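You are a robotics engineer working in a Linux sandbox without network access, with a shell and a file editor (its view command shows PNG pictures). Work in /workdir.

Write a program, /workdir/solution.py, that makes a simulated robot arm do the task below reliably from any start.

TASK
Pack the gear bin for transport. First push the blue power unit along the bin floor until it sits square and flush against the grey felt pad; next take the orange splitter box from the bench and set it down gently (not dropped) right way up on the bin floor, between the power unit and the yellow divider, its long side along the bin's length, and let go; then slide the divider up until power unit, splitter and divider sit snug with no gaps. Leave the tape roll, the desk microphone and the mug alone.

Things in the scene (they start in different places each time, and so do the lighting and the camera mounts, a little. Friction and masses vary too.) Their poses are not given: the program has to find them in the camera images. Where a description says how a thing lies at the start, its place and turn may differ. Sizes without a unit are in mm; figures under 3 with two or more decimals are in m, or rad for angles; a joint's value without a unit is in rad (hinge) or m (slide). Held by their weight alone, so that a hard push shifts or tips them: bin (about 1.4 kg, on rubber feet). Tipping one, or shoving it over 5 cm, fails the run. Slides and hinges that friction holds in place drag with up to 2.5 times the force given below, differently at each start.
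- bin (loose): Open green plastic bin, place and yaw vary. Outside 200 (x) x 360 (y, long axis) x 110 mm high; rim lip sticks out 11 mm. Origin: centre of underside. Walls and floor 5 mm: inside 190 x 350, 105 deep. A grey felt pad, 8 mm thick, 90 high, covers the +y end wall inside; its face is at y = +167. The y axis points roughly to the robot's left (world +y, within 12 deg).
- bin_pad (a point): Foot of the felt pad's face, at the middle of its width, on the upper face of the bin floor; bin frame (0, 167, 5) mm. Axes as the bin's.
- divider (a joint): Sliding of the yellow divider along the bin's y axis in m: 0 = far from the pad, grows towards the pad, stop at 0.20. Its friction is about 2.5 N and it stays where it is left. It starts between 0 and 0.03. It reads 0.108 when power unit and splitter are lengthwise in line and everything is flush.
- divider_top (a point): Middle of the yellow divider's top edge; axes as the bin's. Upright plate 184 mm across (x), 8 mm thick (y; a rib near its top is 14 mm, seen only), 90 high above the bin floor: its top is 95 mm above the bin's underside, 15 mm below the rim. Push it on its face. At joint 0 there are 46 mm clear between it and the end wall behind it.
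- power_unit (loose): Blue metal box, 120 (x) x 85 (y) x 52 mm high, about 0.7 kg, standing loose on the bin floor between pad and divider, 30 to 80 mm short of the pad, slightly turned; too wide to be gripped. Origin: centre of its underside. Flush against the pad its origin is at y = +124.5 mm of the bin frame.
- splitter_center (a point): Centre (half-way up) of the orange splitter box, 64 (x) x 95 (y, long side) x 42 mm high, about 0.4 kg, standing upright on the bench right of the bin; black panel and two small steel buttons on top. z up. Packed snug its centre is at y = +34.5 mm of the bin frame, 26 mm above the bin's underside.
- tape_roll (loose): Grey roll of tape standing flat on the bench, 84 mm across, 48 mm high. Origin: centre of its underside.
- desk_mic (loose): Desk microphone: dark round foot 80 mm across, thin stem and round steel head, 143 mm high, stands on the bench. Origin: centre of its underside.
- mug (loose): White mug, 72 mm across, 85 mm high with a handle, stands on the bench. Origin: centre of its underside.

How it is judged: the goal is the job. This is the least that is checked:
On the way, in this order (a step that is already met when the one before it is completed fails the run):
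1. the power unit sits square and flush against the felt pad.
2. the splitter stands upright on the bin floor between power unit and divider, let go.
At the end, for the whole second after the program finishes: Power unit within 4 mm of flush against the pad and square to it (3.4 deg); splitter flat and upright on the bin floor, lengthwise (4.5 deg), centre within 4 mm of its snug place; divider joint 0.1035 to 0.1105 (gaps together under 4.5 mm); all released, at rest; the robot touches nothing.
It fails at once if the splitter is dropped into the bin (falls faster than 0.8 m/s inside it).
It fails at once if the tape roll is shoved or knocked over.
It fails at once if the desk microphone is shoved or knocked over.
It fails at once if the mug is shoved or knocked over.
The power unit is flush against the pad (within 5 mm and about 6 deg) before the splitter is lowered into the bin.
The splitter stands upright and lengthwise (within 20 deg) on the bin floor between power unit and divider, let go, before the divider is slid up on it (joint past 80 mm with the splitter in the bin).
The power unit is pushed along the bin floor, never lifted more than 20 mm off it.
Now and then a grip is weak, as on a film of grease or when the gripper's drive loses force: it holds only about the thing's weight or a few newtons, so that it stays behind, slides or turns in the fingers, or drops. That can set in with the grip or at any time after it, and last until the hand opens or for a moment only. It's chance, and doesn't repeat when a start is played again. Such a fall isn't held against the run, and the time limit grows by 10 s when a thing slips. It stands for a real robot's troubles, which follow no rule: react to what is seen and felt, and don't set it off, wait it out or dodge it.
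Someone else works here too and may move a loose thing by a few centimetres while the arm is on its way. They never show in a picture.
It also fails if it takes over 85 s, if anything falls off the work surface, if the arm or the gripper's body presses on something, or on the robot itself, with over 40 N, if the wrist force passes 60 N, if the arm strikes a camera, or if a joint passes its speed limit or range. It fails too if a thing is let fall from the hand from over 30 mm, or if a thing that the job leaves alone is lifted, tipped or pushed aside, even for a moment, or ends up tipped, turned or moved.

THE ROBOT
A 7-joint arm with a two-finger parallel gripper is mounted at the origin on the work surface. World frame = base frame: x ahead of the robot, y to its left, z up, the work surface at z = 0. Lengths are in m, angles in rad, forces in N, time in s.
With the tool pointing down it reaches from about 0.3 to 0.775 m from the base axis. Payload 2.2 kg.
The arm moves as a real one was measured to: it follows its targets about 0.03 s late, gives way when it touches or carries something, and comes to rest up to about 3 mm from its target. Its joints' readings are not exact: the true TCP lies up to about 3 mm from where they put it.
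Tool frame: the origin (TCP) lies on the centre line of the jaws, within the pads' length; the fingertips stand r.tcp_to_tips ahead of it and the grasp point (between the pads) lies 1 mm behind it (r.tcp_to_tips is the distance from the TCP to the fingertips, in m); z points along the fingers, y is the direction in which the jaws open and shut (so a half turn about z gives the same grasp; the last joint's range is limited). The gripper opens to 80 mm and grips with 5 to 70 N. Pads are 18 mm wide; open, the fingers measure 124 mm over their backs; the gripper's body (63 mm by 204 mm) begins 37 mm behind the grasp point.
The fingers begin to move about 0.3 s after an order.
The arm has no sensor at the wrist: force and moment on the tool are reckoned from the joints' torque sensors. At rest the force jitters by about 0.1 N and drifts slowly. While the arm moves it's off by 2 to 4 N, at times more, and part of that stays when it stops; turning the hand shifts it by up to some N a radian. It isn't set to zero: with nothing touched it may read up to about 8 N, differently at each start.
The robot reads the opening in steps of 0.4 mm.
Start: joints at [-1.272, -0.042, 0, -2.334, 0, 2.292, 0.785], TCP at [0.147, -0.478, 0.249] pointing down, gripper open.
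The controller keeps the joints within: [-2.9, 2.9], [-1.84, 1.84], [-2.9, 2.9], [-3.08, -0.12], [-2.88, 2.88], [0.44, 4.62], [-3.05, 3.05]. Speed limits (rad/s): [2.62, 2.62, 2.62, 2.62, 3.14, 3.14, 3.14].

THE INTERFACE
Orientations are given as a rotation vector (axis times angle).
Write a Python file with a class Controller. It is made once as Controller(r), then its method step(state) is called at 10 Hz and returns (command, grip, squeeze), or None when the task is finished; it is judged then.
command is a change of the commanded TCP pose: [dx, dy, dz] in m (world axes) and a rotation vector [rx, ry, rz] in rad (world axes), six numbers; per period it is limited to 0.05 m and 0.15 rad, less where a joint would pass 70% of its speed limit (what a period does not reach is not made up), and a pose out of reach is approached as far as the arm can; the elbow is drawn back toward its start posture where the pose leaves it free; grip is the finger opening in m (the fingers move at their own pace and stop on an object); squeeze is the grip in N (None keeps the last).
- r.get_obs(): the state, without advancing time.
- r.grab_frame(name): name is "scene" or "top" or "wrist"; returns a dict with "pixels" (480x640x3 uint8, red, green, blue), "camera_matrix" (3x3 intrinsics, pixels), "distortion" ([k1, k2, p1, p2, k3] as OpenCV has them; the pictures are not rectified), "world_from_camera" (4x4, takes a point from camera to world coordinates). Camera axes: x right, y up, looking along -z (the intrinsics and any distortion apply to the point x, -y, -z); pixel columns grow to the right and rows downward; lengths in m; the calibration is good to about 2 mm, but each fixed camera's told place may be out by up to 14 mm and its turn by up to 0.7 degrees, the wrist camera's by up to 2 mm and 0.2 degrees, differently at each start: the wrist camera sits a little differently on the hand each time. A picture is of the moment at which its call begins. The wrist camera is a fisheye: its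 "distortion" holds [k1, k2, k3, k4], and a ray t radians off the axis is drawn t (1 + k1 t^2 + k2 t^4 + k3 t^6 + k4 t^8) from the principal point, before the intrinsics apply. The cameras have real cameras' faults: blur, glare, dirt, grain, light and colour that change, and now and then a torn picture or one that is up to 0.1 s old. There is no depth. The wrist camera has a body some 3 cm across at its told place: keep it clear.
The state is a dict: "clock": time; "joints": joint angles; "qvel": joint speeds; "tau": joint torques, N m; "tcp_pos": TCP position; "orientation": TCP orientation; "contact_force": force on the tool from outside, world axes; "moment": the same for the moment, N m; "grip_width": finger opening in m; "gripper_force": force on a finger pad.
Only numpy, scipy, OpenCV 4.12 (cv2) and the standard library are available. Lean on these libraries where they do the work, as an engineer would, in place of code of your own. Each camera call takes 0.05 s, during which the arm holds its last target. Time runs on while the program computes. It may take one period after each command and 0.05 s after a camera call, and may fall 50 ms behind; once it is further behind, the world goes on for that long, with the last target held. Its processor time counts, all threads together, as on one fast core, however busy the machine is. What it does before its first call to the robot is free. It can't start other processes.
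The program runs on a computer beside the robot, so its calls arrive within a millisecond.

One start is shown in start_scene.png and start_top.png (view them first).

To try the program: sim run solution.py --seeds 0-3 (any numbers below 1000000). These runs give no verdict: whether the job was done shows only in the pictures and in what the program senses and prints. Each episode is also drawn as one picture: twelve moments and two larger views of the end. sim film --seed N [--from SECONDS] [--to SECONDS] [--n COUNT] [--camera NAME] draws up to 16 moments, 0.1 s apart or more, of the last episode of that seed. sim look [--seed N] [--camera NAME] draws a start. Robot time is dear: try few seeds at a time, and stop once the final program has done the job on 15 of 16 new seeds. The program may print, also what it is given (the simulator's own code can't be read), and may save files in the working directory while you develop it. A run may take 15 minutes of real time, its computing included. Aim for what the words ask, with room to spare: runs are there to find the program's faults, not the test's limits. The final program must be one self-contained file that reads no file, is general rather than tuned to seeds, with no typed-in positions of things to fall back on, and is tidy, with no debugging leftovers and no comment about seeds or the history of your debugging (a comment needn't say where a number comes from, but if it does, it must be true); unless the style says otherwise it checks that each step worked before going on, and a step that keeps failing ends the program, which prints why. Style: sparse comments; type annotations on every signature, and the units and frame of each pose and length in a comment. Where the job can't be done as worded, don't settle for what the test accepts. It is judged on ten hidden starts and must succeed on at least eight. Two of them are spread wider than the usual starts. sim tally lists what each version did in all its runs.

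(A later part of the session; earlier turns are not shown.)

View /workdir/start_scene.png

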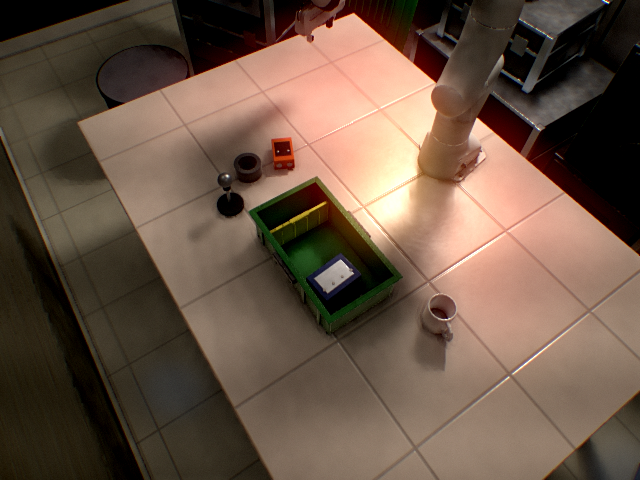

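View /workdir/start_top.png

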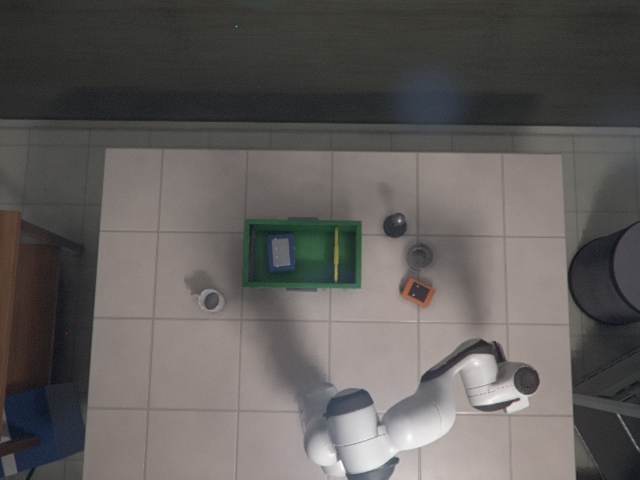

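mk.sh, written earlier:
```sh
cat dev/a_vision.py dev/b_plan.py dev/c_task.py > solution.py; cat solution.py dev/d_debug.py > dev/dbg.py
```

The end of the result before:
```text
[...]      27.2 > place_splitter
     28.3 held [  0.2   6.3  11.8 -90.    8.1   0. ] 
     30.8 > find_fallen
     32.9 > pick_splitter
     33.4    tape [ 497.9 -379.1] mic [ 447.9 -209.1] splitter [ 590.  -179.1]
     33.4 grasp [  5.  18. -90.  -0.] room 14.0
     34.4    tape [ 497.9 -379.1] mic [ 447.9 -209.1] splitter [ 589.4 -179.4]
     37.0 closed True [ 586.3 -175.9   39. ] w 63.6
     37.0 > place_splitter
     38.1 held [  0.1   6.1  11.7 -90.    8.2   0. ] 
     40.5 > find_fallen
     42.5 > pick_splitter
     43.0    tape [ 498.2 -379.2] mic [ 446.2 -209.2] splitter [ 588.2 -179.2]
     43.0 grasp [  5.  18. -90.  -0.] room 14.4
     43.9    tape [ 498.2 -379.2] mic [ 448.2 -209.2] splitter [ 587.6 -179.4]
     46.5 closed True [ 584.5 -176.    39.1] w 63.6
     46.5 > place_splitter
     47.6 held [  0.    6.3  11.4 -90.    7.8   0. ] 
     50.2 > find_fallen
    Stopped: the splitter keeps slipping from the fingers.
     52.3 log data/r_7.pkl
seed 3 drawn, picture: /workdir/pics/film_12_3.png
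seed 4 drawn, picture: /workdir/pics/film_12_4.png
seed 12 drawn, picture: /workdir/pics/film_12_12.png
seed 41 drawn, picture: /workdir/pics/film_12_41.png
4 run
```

```bash
cd /workdir; cat > dev/t4.py <<'E'
import sys,pickle;sys.path.insert(0,'.')
from solution import *
rows=[]
for n,tt in((7,18.6),(8,32.9),(6,26.1),(6,28.7)):
    L=pickle.load(open(f'data/r_{n}.pkl','rb'))
    t,cam,f,bl,B,S,at=min(L['frames'],key=lambda x:abs(x[0]-tt)); v=View(f,bl)
    held=grasp(-1,.005,.018) if n==7 else grasp(-1,.01,.018 if n==8 else .024)
    pads=at@pose(z=-.009);sp=pose(z=.009)@np.linalg.inv(held)
    fit=v.fit(SPLITTER,lambda q:pads@pose(*q[:3],pitch=q[3])@sp,np.zeros(4));print(fit.values,fit.support)
    p=v.around(SPLITTER,pads@sp,.01,480);im=np.ascontiguousarray(p.rgb[...,::-1]*(.6+.4*p.seen[...,None])).astype('u1')
    for a,c in((pads@sp,(255,0,0)),(fit.at,(0,255,255))):
        for q in p.project(apply(a,p.outline(SPLITTER,a)[0])): cv2.circle(im,tuple(np.round(q).astype(int)),1,c,-1)
    rows.append(np.hstack([f['pixels'][...,::-1],cv2.resize(im,(480,480))]))
cv2.imwrite('m.png',np.vstack([np.hstack(rows[:2]),np.hstack(rows[2:])]))
E
python3 dev/t4.py; python3 dev/f.py 6 6 10.2 46.5 50
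```

View /workdir/m.png

```text
[ 0.00428142  0.00017709 -0.01156333 -0.13297534] 1.0
[-7.12403760e-05  1.17979629e-04 -1.26708901e-02 -1.38694827e-01] 1.0
[-0.00015404  0.00037641 -0.00123039 -0.0203277 ] 0.8571428571428571
[ 0.00024775  0.00046903 -0.00137514 -0.01597706] 0.9069767441860465
6.1 [ 12.9 -13.9  48. ] [-0.6 -3.4  0.9] [ 1.6 -3.5 -0.2] w50.2 1
6.2 [12.9 -8.  48. ] [-0.2 -3.6  0.8] [ 1.6 -3.4  0. ] w50.2 1
6.3 [12.9 -2.2 48. ] [-0.2 -4.   0.8] [ 1.7 -4.   1.4] w50.2 1
6.4 [12.9  3.7 48. ] [-0.3 -3.8  0.8] [ 1.1 -5.   1.7] w50.2 1
6.5 [12.9  9.6 48. ] [-0.4 -3.6  0.8] [ 0.8 -3.9  0.8] w50.2 1
6.6 [12.9 15.4 48. ] [-0.3 -3.7  0.8] [ 0.9 -3.3  1.3] w50.2 1
6.7 [12.9 21.3 48. ] [-0.3 -3.8  0.8] [ 2.  -4.1  1. ] w50.2 1
6.8 [12.9 27.1 48. ] [-0.3 -3.8  0.7] [ 2.  -3.6  1.1] w50.2 1
6.9 [12.9 33.  48. ] [-0.3 -3.7  0.7] [ 2.3 -3.9  0.5] w50.2 1
7.0 [12.9 34.5 48. ] [-0.4 -1.   0.7] [ 2.2 -3.4  0.7] w50.2 1
7.1 [12.9 35.9 48. ] [-0.3 -2.1  0.7] [ 1.4 -3.5  1.2] w50.2 1
7.2 [12.9 37.4 48. ] [-0.3 -3.1  0.8] [ 1.9 -4.1  1. ] w50.2 1
7.3 [12.9 38.8 48. ] [-0.1 -3.1  0.7] [ 2.2 -4.   1.3] w50.2 1
7.4 [12.9 40.3 48. ] [-0.2 -3.8  0.8] [ 2.  -4.9  1.2] w49.8 2
7.5 [12.9 41.7 48. ] [-0.2 -5.1  0.8] [ 1.2 -6.9  2.2] w49.8 3
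7.6 [12.9 43.2 48. ] [-0.2 -6.4  0.9] [ 1.  -8.5  2.1] w49.8 3
7.7 [12.9 44.6 48. ] [-0.2 -7.7  1. ] [  0.4 -10.5   2.2] w49.8 4
7.8 [12.9 46.1 48. ] [-0.2 -8.9  1. ] [  0.4 -11.3   1.4] w49.8 4
7.9 [12.9 47.5 48. ] [ 0.  -8.4  1. ] [  1.6 -10.    1.6] w49.8 4
8.0 [12.9 49.  48. ] [ 0.2 -7.7  1. ] [ 1.5 -9.2  1.6] w49.8 4
8.1 [12.9 49.  48. ] [ 0.3 -6.8  1. ] [ 1.5 -8.6  1.6] w49.8 4
8.2 [12.9 45.5 48. ] [ 0.3 -3.7  0.9] [ 1.  -4.   0.8] w49.8 2
8.3 [12.9 42.  48. ] [ 0.5 -0.7  0.6] [ 1.6 -0.   0.8] w50.2 1
8.4 [12.9 42.  55.2] [ 1.2 -1.1 -5. ] [ 2.2  0.1 -2.1] w50.2 0
8.5 [12.9 42.  71. ] [ 2.6 -0.5 -9.3] [ 1.2 -0.7 -2.7] w50.2 0
8.6 [12.9 42.  86.8] [ 2.7 -0.4 -4.1] [ 1.4 -1.3 -0.7] w50.2 0
8.7 [12.9 42.  94. ] [ 1.5 -0.5  4. ] [ 1.8 -1.5  1.8] w50.2 0
8.8 [11.9 34.7 93.9] [-0.   3.6  3.3] [1.2 0.4 0.8] w50.2 0
8.9 [ 9.5 16.6 93.5] [-0.   8.6 -2.6] [ 1.   2.3 -0.2] w50.2 0
9.0 [ 6.4 -7.  93. ] [ 2.6  5.7 -3. ] [ 1.3  0.4 -1.2] w50.2 0
9.1 [  3.3 -30.6  92.5] [ 3.9 -0.4 -0. ] [ 2.3 -2.5  0.2] w43.8 0
9.2 [  1.  -48.8  92.1] [ 2.4 -3.   0.2] [ 0.8 -1.8  0.4] w34.4 0
9.3 [  0.  -56.1  92. ] [ 1.7 -4.9 -0.6] [ 1.3 -2.8 -0.6] w24.5 0
9.4 [  0.  -56.1  92. ] [ 1.2 -4.1 -0.7] [ 1.3 -2.4 -0.3] w20.5 0
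9.5 [  0.  -58.4  89.8] [0.2 1.6 1.2] [ 1.5 -1.1  0.9] w20.1 0
9.6 [  0.  -63.6  85. ] [-0.7  2.6  3.5] [ 1.8 -1.5  0.9] w20.1 0
9.7 [  0.  -68.7  80.2] [-0.2 -0.3  2.4] [ 2.7 -0.9  0.2] w20.1 0
9.8 [  0.  -71.1  78. ] [ 0.1 -2.5 -0.6] [ 2.  -2.  -1.5] w20.1 0
9.9 [  0.  -75.2  78. ] [ 0.3  1.  -1. ] [ 1.8 -0.8 -0.4] w20.1 0
10.0 [  0.  -79.4  78. ] [ 0.6  3.1 -0.6] [ 2.8  3.7 -0.8] w20.1 2
10.1 [  0.  -83.5  78. ] [ 0.6  4.7 -0.6] [ 2.   4.9 -1.6] w20.1 2
10.2 [  0.  -87.7  78. ] [ 0.6  4.  -0.6] [ 1.6  4.1 -0.7] w19.8 2

46.5 [  -0.  -122.7   76. ] [-0.1 -6.2  0.1] [ 3.7 -3.6 -2. ] w50.2 2
46.6 [   0.  -116.7   76. ] [-0.1 -4.4  0.1] [ 3.9 -2.5 -2. ] w50.2 2
46.7 [  -0.  -110.7   76. ] [-0.1 -4.3  0.1] [ 4.3 -2.6 -1.1] w50.2 2
46.8 [   0.  -104.7   76. ] [-0.1 -5.1  0.1] [ 4.4 -2.3 -1.2] w50.2 2
46.9 [ -0.  -98.8  76. ] [-0.1 -5.2  0.1] [ 3.4 -2.4 -0.7] w50.2 2
47.0 [ -0.  -92.8  76. ] [-0.2 -4.8  0.1] [ 4.3 -3.4 -0.8] w50.2 2
47.1 [ -0.  -86.8  76. ] [-0.2 -4.8  0.1] [ 4.  -4.  -1.5] w50.2 2
47.2 [ -0.  -80.8  76. ] [-0.2 -5.   0.1] [ 4.1 -4.4 -1.5] w50.2 2
47.3 [ -0.  -74.9  76. ] [-0.2 -5.   0.1] [ 3.8 -4.3 -1.8] w50.2 2
47.4 [ -0.  -68.9  76. ] [-0.2 -4.9  0.1] [ 3.  -4.1 -0.8] w50.2 2
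47.5 [  0.  -62.9  76. ] [-0.2 -4.9  0.1] [ 3.2 -3.9 -0.9] w50.2 2
47.6 [ -0.  -56.9  76. ] [-0.2 -5.   0.1] [ 3.1 -3.2 -1.1] w50.2 2
47.7 [ -0. -51.  76.] [-0.2 -6.2  0.2] [ 2.8 -4.5 -1.9] w50.2 3
47.8 [ -0. -45.  76.] [-0.2 -6.5  0.2] [ 3.6 -4.6 -1.4] w50.2 3
47.9 [ -0. -39.  76.] [-0.2 -6.1  0.2] [ 2.8 -3.8 -1. ] w50.2 3
48.0 [ -0.  -37.5  76. ] [-0.2 -3.   0.2] [ 4.1 -2.2 -0.7] w50.2 3
48.1 [  0.  -36.1  76. ] [-0.2 -4.   0.2] [ 3.7 -2.7 -1.1] w50.2 3
48.2 [  0.  -34.6  76. ] [-0.2 -5.3  0.2] [ 3.1 -4.  -1.2] w50.2 3
48.3 [ -0.  -33.2  76. ] [-0.2 -5.6  0.2] [ 3.4 -3.8 -1.3] w50.2 3
48.4 [ -0.  -31.7  76. ] [-0.2 -5.   0.2] [ 3.9 -3.5 -0.9] w50.2 3
48.5 [  0.  -30.3  76. ] [-0.2 -4.8  0.2] [ 4.3 -3.4 -0.7] w50.2 3
48.6 [  0.  -28.8  76. ] [-0.2 -5.1  0.2] [ 3.9 -3.6 -0.4] w50.2 3
48.7 [ -0.  -27.4  76. ] [-0.3 -5.2  0.2] [ 3.7 -3.7 -0.8] w50.2 3
48.8 [ -0.  -25.9  76. ] [-0.3 -5.1  0.2] [ 3.5 -4.3 -0.6] w50.2 4
48.9 [  0.  -24.5  76. ] [-0.2 -6.4  0.2] [ 3.2 -5.6 -0.5] w50.2 4
49.0 [  0. -23.  76.] [-0.2 -7.8  0.2] [ 2.9 -7.1  0. ] w50.2 5
49.1 [  0. -23.  76.] [-0.2 -7.8  0.2] [ 2.4 -7.4 -0.1] w50.2 5
49.2 [  0.  -26.5  76. ] [-0.2 -4.5  0.2] [ 2.3 -3.7 -0.4] w50.2 3
49.3 [ -0. -30.  76.] [-0.2 -1.3  0.1] [2.6 0.8 0.1] w50.2 1
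49.4 [ -0.  -30.   83.2] [ 0.4 -1.2 -5.4] [ 4.   1.2 -2.5] w50.2 1
49.5 [ -0. -30.  99.] [  2.1  -0.7 -10. ] [ 4.5  1.9 -4.8] w50.2 1
49.6 [ -0.  -30.  114.8] [ 2.8 -0.1 -4.1] [ 4.8  3.1 -1.2] w50.2 0
49.7 [ -0. -30. 122.] [1.5 0.4 4.5] [3.7 2.6 1.8] w50.2 0
49.8 [ -0.4 -29.7 122.3] [ 0.2 -0.1  3.9] [3.9 2.5 0.4] w50.2 0
49.9 [ -1.7 -29.  123. ] [ 0.6 -1.2 -1.5] [ 3.5  2.3 -0.8] w50.2 0
50.0 [ -3.7 -27.8 124.1] [ 2.2 -0.9 -1.8] [ 3.9  2.1 -0.4] w50.2 0
```

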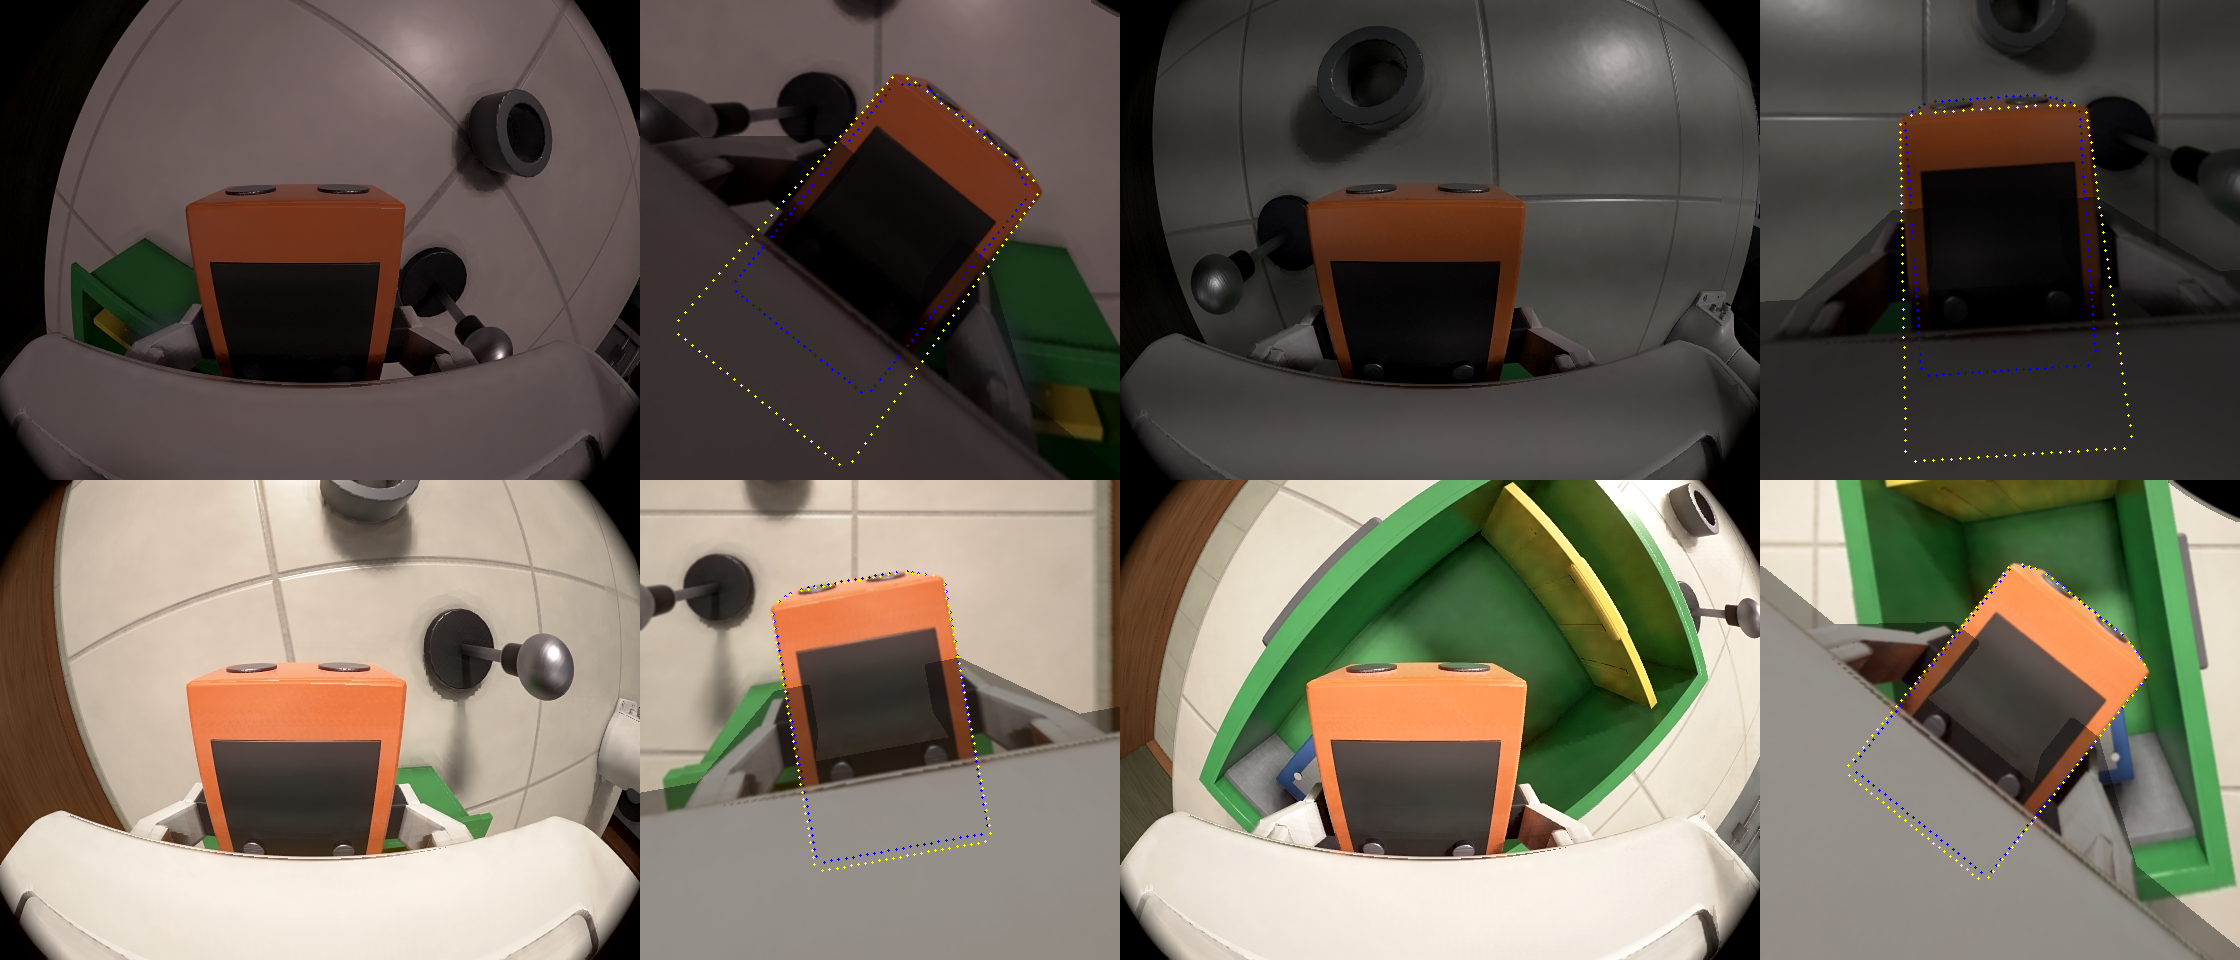

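```bash
cd /workdir; cat > dev/t5.py <<'E'
import sys,pickle;sys.path.insert(0,'.')
from solution import *
np.set_printoptions(precision=1,suppress=True,linewidth=170)
for n,tt in((7,18.6),(7,28.2),(8,32.9),(8,43.7),(6,26.1),(6,28.7),(5,26.3),(5,29.6)):
    L=pickle.load(open(f'data/r_{n}.pkl','rb'))
    t,cam,f,bl,B,S,at=min(L['frames'],key=lambda x:abs(x[0]-tt)); v=View(f,bl[:1])
    held=grasp(-1,.005 if n==7 else .01,.024)
    pads=at@pose(z=-.009);sp=pose(z=.009)@np.linalg.inv(held);o=[]
    for g in ([0.0, 0, 0, 0], [0.0, 0, 0.008, 0.3], [0.0, 0, 0.008, -0.3],[0,0,.012,0]):
        fit=v.fit(SPLITTER,lambda q:pads@pose(*q[:3],pitch=q[3])@sp,np.array(g));o+=[fit.values*[1e3,1e3,1e3,57.3],round(fit.support,2)]
    print(*o)
E
python3 dev/t5.py
```

```text
[-0.4  0.2 -0.4 -0. ] 0.9 [-0.5  0.2 -0.5 -0.2] 0.85 [  0.    0.    8.  -17.2] 0.26 [-0.3  0.2 -0.4  0.1] 0.89
[-0.9  0.2 -0.3  0.2] 0.87 [-0.6  0.2 -0.5 -0.3] 0.88 [-0.6  0.2 -0.6 -0.2] 0.92 [-0.5  0.2 -0.3  0.1] 0.89
[-5.   0.2 -0.4  0.2] 0.89 [-4.7  0.2 -0.5  0.2] 0.88 [-0.8  0.2 -0.3  0.4] 0.84 [-0.  0. -0.  0.] 0.83
[-0.7  0.3 -0.2  0.4] 0.85 [-0.8  0.3 -0.3  0.3] 0.85 [ 0.9  0.4 -0.8 -2. ] 0.89 [-0.  0. -0.  0.] 0.83
[-0.3  0.4 -0.3 -0.1] 0.89 [-0.4  0.4 -0.4 -0.3] 0.9 [-0.3  0.4 -0.3 -0.1] 0.89 [-0.2  0.4 -0.3 -0. ] 0.86
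[-0.   0.5 -0.4  0.2] 0.94 [-0.   0.5 -0.4  0.2] 0.95 [ 0.   0.5 -0.4  0.3] 0.94 [ 0.   0.5 -0.4  0.3] 0.94
[-0.5  0.4  0.  -0.1] 0.85 [-0.6  0.4 -0.1 -0.4] 0.85 [-0.5  0.4 -0.  -0.2] 0.85 [-0.4  0.4  0.1 -0. ] 0.86
[-0.4  0.6 -0.2  0.2] 0.89 [-0.4  0.7 -0.2  0.1] 0.9 [-0.4  0.7 -0.2  0.2] 0.91 [-0.4  0.6 -0.2  0.3] 0.86
```

```bash
cd /workdir; cat > dev/sub.py <<'E'
def sub(fn,*pairs):
    s=open(fn).read()
    for a,b in pairs:
        assert s.count(a)==1,(a,s.count(a)); s=s.replace(a,b)
    open(fn,'w').write(s)
def between(fn,a,b,new):
    s=open(fn).read();i=s.index(a);j=s.index(b,i);open(fn,'w').write(s[:i]+new+s[j:])
E
PYTHONPATH=dev python3 - <<'E'
from sub import *
between('dev/c_task.py',"        fits = [view.fit(SPLITTER","        return np.linalg.inv(fit.at)",'''        view = View(view.frame, view.blinds[:1])  # the fingers are behind its edges
        fit, *others = [view.fit(SPLITTER, lambda v: pads @ pose(*v[:3], pitch=v[3]) @ splitter,
                                 np.array([0, 0, slid, swung]))
                        for slid, swung in ((0, 0), (0.014, 0), (0.008, 0.35), (0.008, -0.35))]
        if fit.support < 0.7:
            fit = max(fit, *others, key=lambda f: f.support)
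''')
sub('dev/c_task.py',("arm.opening / 2 + 0.016","arm.opening / 2 + 0.0195"),("if back > 0.032","if back > 0.035"),("self.divider_face - 0.075","self.divider_face - 0.078"),
("start = face - back - 0.009","start = face - back - 0.007"),
("UNIT_FACE_Y - back), 0.06, 11.0","UNIT_FACE_Y - back), 0.06, 13.0"),("0.06, 16.0","0.06, 18.0"),
("home = self.divider_face - self.divider + back + 0.001\n        yield from arm.slide(self.bin @ hand(0, home, 0.078), 0.04, arm.force, 13.0)",
 "home = self.divider_face - self.divider + back\n        yield from arm.press(self.bin @ hand(0, home, 0.078), 0.04, 9.0)"),
("self.divider > 0.005","self.divider > 0.006"),("self.divider < 0.008","self.divider <= 0.006"))
between('dev/b_plan.py',"    def press(","    def fingers",'''    def press(self, goal: Array, speed: float, limit: float) -> Steps:
        """Push a thing at `speed` (m/s) to a stop that is expected near the world pose `goal`.

        The stop is felt as a rise in the drag; `limit` (N) is more than sliding ever takes.
        """
        rest = self.force
        way = goal[:3, 3] - self.target[:3, 3]
        way /= np.linalg.norm(way)
        drags = [3.0] * 4
        for _ in range(120):
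            left = (goal[:3, 3] - self.at[:3, 3]) @ way
            drag = (rest - self.force) @ way
            if left > 0.005:
                drags.append(drag)
            stopped = left <= 0.005 and drag > max(np.median(drags[-7:]), 2.5) + 4.0
            if stopped or drag > limit or left < -0.005:
                break
            pace = np.clip(3.0 * (left - 0.004), 0.014, speed)
            yield from self.send(pose(*pace * PERIOD * way) @ self.target)
        lag = (self.target[:3, 3] - self.at[:3, 3]) @ way
        yield from self.move(pose(*-(lag + 0.003) * way) @ self.target, 0.05, np.inf)

''')
E
sh dev/mk.sh; sim run dev/dbg.py --seeds 12,41,26,39 | grep -v "tape \["
```

```text
seed 12: ran (68.48 s, 0.92 s of it while the program computed)
  peaks (forces smoothed over 0.04 s; joint_speed as a share of its limit): {'wrist_N': 9.79, 'joint_speed': 0.61}
  printed:
      3.2 bin [481.1  70.9  -7.3] z 0.6 unit [-4.3 55.7 -5.7] div 18.9
      3.2 > stroke_unit
      8.5 > open_divider
     13.1 bin [479.9  63.3  -7.3] z 0.8 unit [ -9.1 124.1  -0. ] div -0.8
     13.1 > pick_splitter
     14.9 grasp [ 10.  18. -90.  -0.] room -3.6
     14.9 grasp [-21.7  21.3 -90.  -14.9] room 12.8
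     19.8 closed True [ 500.6 -248.    -3.9] w 63.6
     19.8 > shift_splitter
     22.2 grasp [ 10.  18. -90.  -0.] room 19.5
     26.1 closed True [ 476.8 -244.8   -3.5] w 63.6
     26.1 > place_splitter
     27.1 held [  0.2   9.7  17.5 -90.   -0.4   0. ] 
     29.8 held [  0.4   3.4  17.9 -90.   -0.8   0. ] 
     35.2 bin [480.   63.3  -7.4] z 0.8 unit [-10.2 115.5  -0.5] div -1.2
     35.2    splitter [ 7.8 17.  48.1]
     35.2 > nudge
     40.7 bin [480.   63.4  -7.4] z 0.8 unit [-10.2 115.6  -0.7] div -1.1
     40.7    splitter [-14.7   5.5   6.4]
     40.7 > nudge
     44.9 bin [480.   63.3  -7.4] z 0.8 unit [-10.  115.4  -0.2] div -1.1
     44.9    splitter [ 2.   2.7 -0.1]
     44.9 > close_divider
     53.9 bin [480.1  65.   -7.5] z 0.8 unit [ -9.8 118.3   0.1] div 107.2
     53.9    splitter [ 1.8 34.   0.3]
     60.5 bin [480.1  65.   -7.5] z 0.8 unit [-10.  118.6  -0.5] div 107.2
     60.5    splitter [ 1.8 34.1  0.3]
     67.0 bin [480.1  65.   -7.5] z 0.8 unit [-10.  118.6  -0.4] div 107.2
     67.0    splitter [ 1.8 34.1  0.3]
    Stopped: the load will not close up snug.
     67.0 log data/r_12.pkl
seed 41: ran (61.17 s, 0.57 s of it while the program computed)
  peaks (forces smoothed over 0.04 s; joint_speed as a share of its limit): {'wrist_N': 9.24, 'joint_speed': 0.47}; upsets: ['splitter was moved 15 mm at 4.0 s']
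  printed:
      3.5 bin [600.5 113.5   7.6] z 0.8 unit [10.5 62.1  1.5] div 9.9
      3.5 > stroke_unit
      8.7 > open_divider
     12.7 bin [600.6 112.9   7.6] z 1.0 unit [ 12.2 124.7  -0.1] div -0.6
     12.7 > pick_splitter
     14.4 grasp [  5.  18. -90.  -0.] room 10.9
     18.7 closed True [ 589.6 -175.7   38.9] w 63.6
     18.7 > place_splitter
     19.8 held [  0.2   4.5  17.6 -90.   -0.1   0. ] 
     22.5 held [  0.3   9.1  17.6 -90.   -0.2   0. ] 
     27.7 bin [600.7 113.2   7.6] z 1.0 unit [ 12.  124.8   0.1] div -0.9
     27.7    splitter [ 7.4 14.3 48.2]
     27.7 > nudge
     32.7 bin [600.7 113.1   7.6] z 1.0 unit [ 12.  124.8  -0.1] div -0.9
     32.7    splitter [-12.1   3.    9.1]
     32.7 > nudge
     36.5 bin [600.6 113.    7.6] z 0.9 unit [ 12.1 124.9  -0.1] div -0.9
     36.5    splitter [ 2.  -1.5  0.1]
     36.5 > close_divider
     45.6 bin [600.8 112.9   7.6] z 0.8 unit [ 12.  118.9   0.1] div 107.7
     45.6    splitter [ 2.  34.3  0.4]
     52.7 bin [600.8 112.9   7.6] z 0.8 unit [ 12.  118.8   0.1] div 107.8
     52.7    splitter [ 1.9 34.3  0.4]
     59.8 bin [600.8 112.9   7.6] z 0.8 unit [ 12.  124.8  -0.1] div 107.8
     59.8    splitter [ 1.9 34.3  0.4]
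    Packed.
     59.8 log data/r_11.pkl
seed 26: ran (49.53 s, 0.68 s of it while the program computed)
  peaks (forces smoothed over 0.04 s; joint_speed as a share of its limit): {'wrist_N': 10.7, 'joint_speed': 0.61}
  printed:
      0.0 weak fit bin 0.61 frame 0
      3.1 bin [535.9  12.    4.9] z 0.1 unit [ 9.3 71.7 -5. ] div 4.4
      3.1 > stroke_unit
      9.1 bin [535.9  12.3   4.9] z 0.2 unit [  4.9 124.5  -0.2] div 4.1
      9.1 > pick_splitter
     10.8 grasp [ 10.  18. -90.  -0.] room -21.0
     10.8 grasp [-21.7  21.3 -90.  -14.9] room 14.5
     15.6 closed True [ 555.8 -284.3    5.5] w 63.6
     15.6 > shift_splitter
     18.4 grasp [ 10.  18. -90.  -0.] room 17.1
     22.0 closed True [ 534.  -337.    25.8] w 63.6
     22.0 > place_splitter
     23.1 held [  0.    9.8  17.5 -90.   -0.2   0. ] 
     25.9 held [  0.1  10.1  17.4 -90.   -0.3   0. ] 
     30.8 bin [536.   12.7   4.8] z 0.2 unit [  4.6 124.6  -0. ] div 3.7
     30.8    splitter [ 7.5 15.3 48.2]
     30.8 > nudge
     35.8 bin [536.   12.7   4.8] z 0.2 unit [  4.6 124.5  -0. ] div 3.6
     35.8    splitter [-10.3   3.3  13.5]
     35.8 > nudge
     39.7 bin [535.9  12.6   4.8] z 0.2 unit [  4.6 124.7   0.1] div 3.6
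     39.7    splitter [ 2.4 -3.1  2.7]
     39.7 > close_divider
     48.1 bin [535.9  12.6   4.8] z 0.2 unit [  4.6 124.6  -0.1] div 107.3
     48.1    splitter [ 3.4 33.9  0.3]
    Packed.
     48.1 log data/r_9.pkl
seed 39: ran (55.27 s, 0.62 s of it while the program computed)
  peaks (forces smoothed over 0.04 s; joint_speed as a share of its limit): {'wrist_N': 11.03, 'joint_speed': 0.5}
  printed:
      3.6 bin [500.8 208.9  -4.2] z -0.8 unit [ 2.5 84.1 -4.1] div 23.3
      3.6 > stroke_unit
      8.6 > open_divider
     12.7 bin [500.6 208.1  -4.3] z -0.6 unit [ -0.5 124.4  -0.2] div -1.0
     12.7 > pick_splitter
     15.2 grasp [ 10.  18. -90.  -0.] room -21.0
     15.2 grasp [-29.7  21.3 -90.  -14.9] room 15.5
     19.8 closed True [ 526.9 -261.9   19.5] w 63.6
     19.8 > shift_splitter
     22.9 grasp [ 10.  18. -90.  -0.] room 23.8
     26.5 closed True [ 576.1 -323.1   -0.7] w 63.6
     26.5 > place_splitter
     27.6 held [  0.9  10.2  16.9 -90.    0.1   0. ] 
     31.2 held [  1.2  10.6  17.1 -90.   -0.1   0. ] 
     36.2 bin [500.7 208.3  -4.4] z -0.5 unit [ -1.  124.6   0.2] div -1.4
     36.2    splitter [ 7.9 15.4 48.3]
     36.2 > nudge
     41.5 bin [500.7 208.1  -4.4] z -0.6 unit [ -0.9 124.6   0.1] div -1.4
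     41.5    splitter [-14.3   4.2   5.5]
     41.5 > nudge
     45.3 bin [500.7 208.1  -4.4] z -0.6 unit [ -1.  124.6   0. ] div -1.4
     45.3    splitter [ 2.3  2.  -0.1]
     45.3 > close_divider
     53.8 bin [500.8 208.1  -4.4] z -0.6 unit [ -1.  124.6   0.1] div 107.1
     53.8    splitter [ 2.1 34.   0.2]
    Packed.
     53.8 log data/r_10.pkl
seed 12 drawn, picture: /workdir/pics/film_16_12.png
seed 26 drawn, picture: /workdir/pics/film_16_26.png
seed 39 drawn, picture: /workdir/pics/film_16_39.png
seed 41 drawn, picture: /workdir/pics/film_16_41.png
4 run
```

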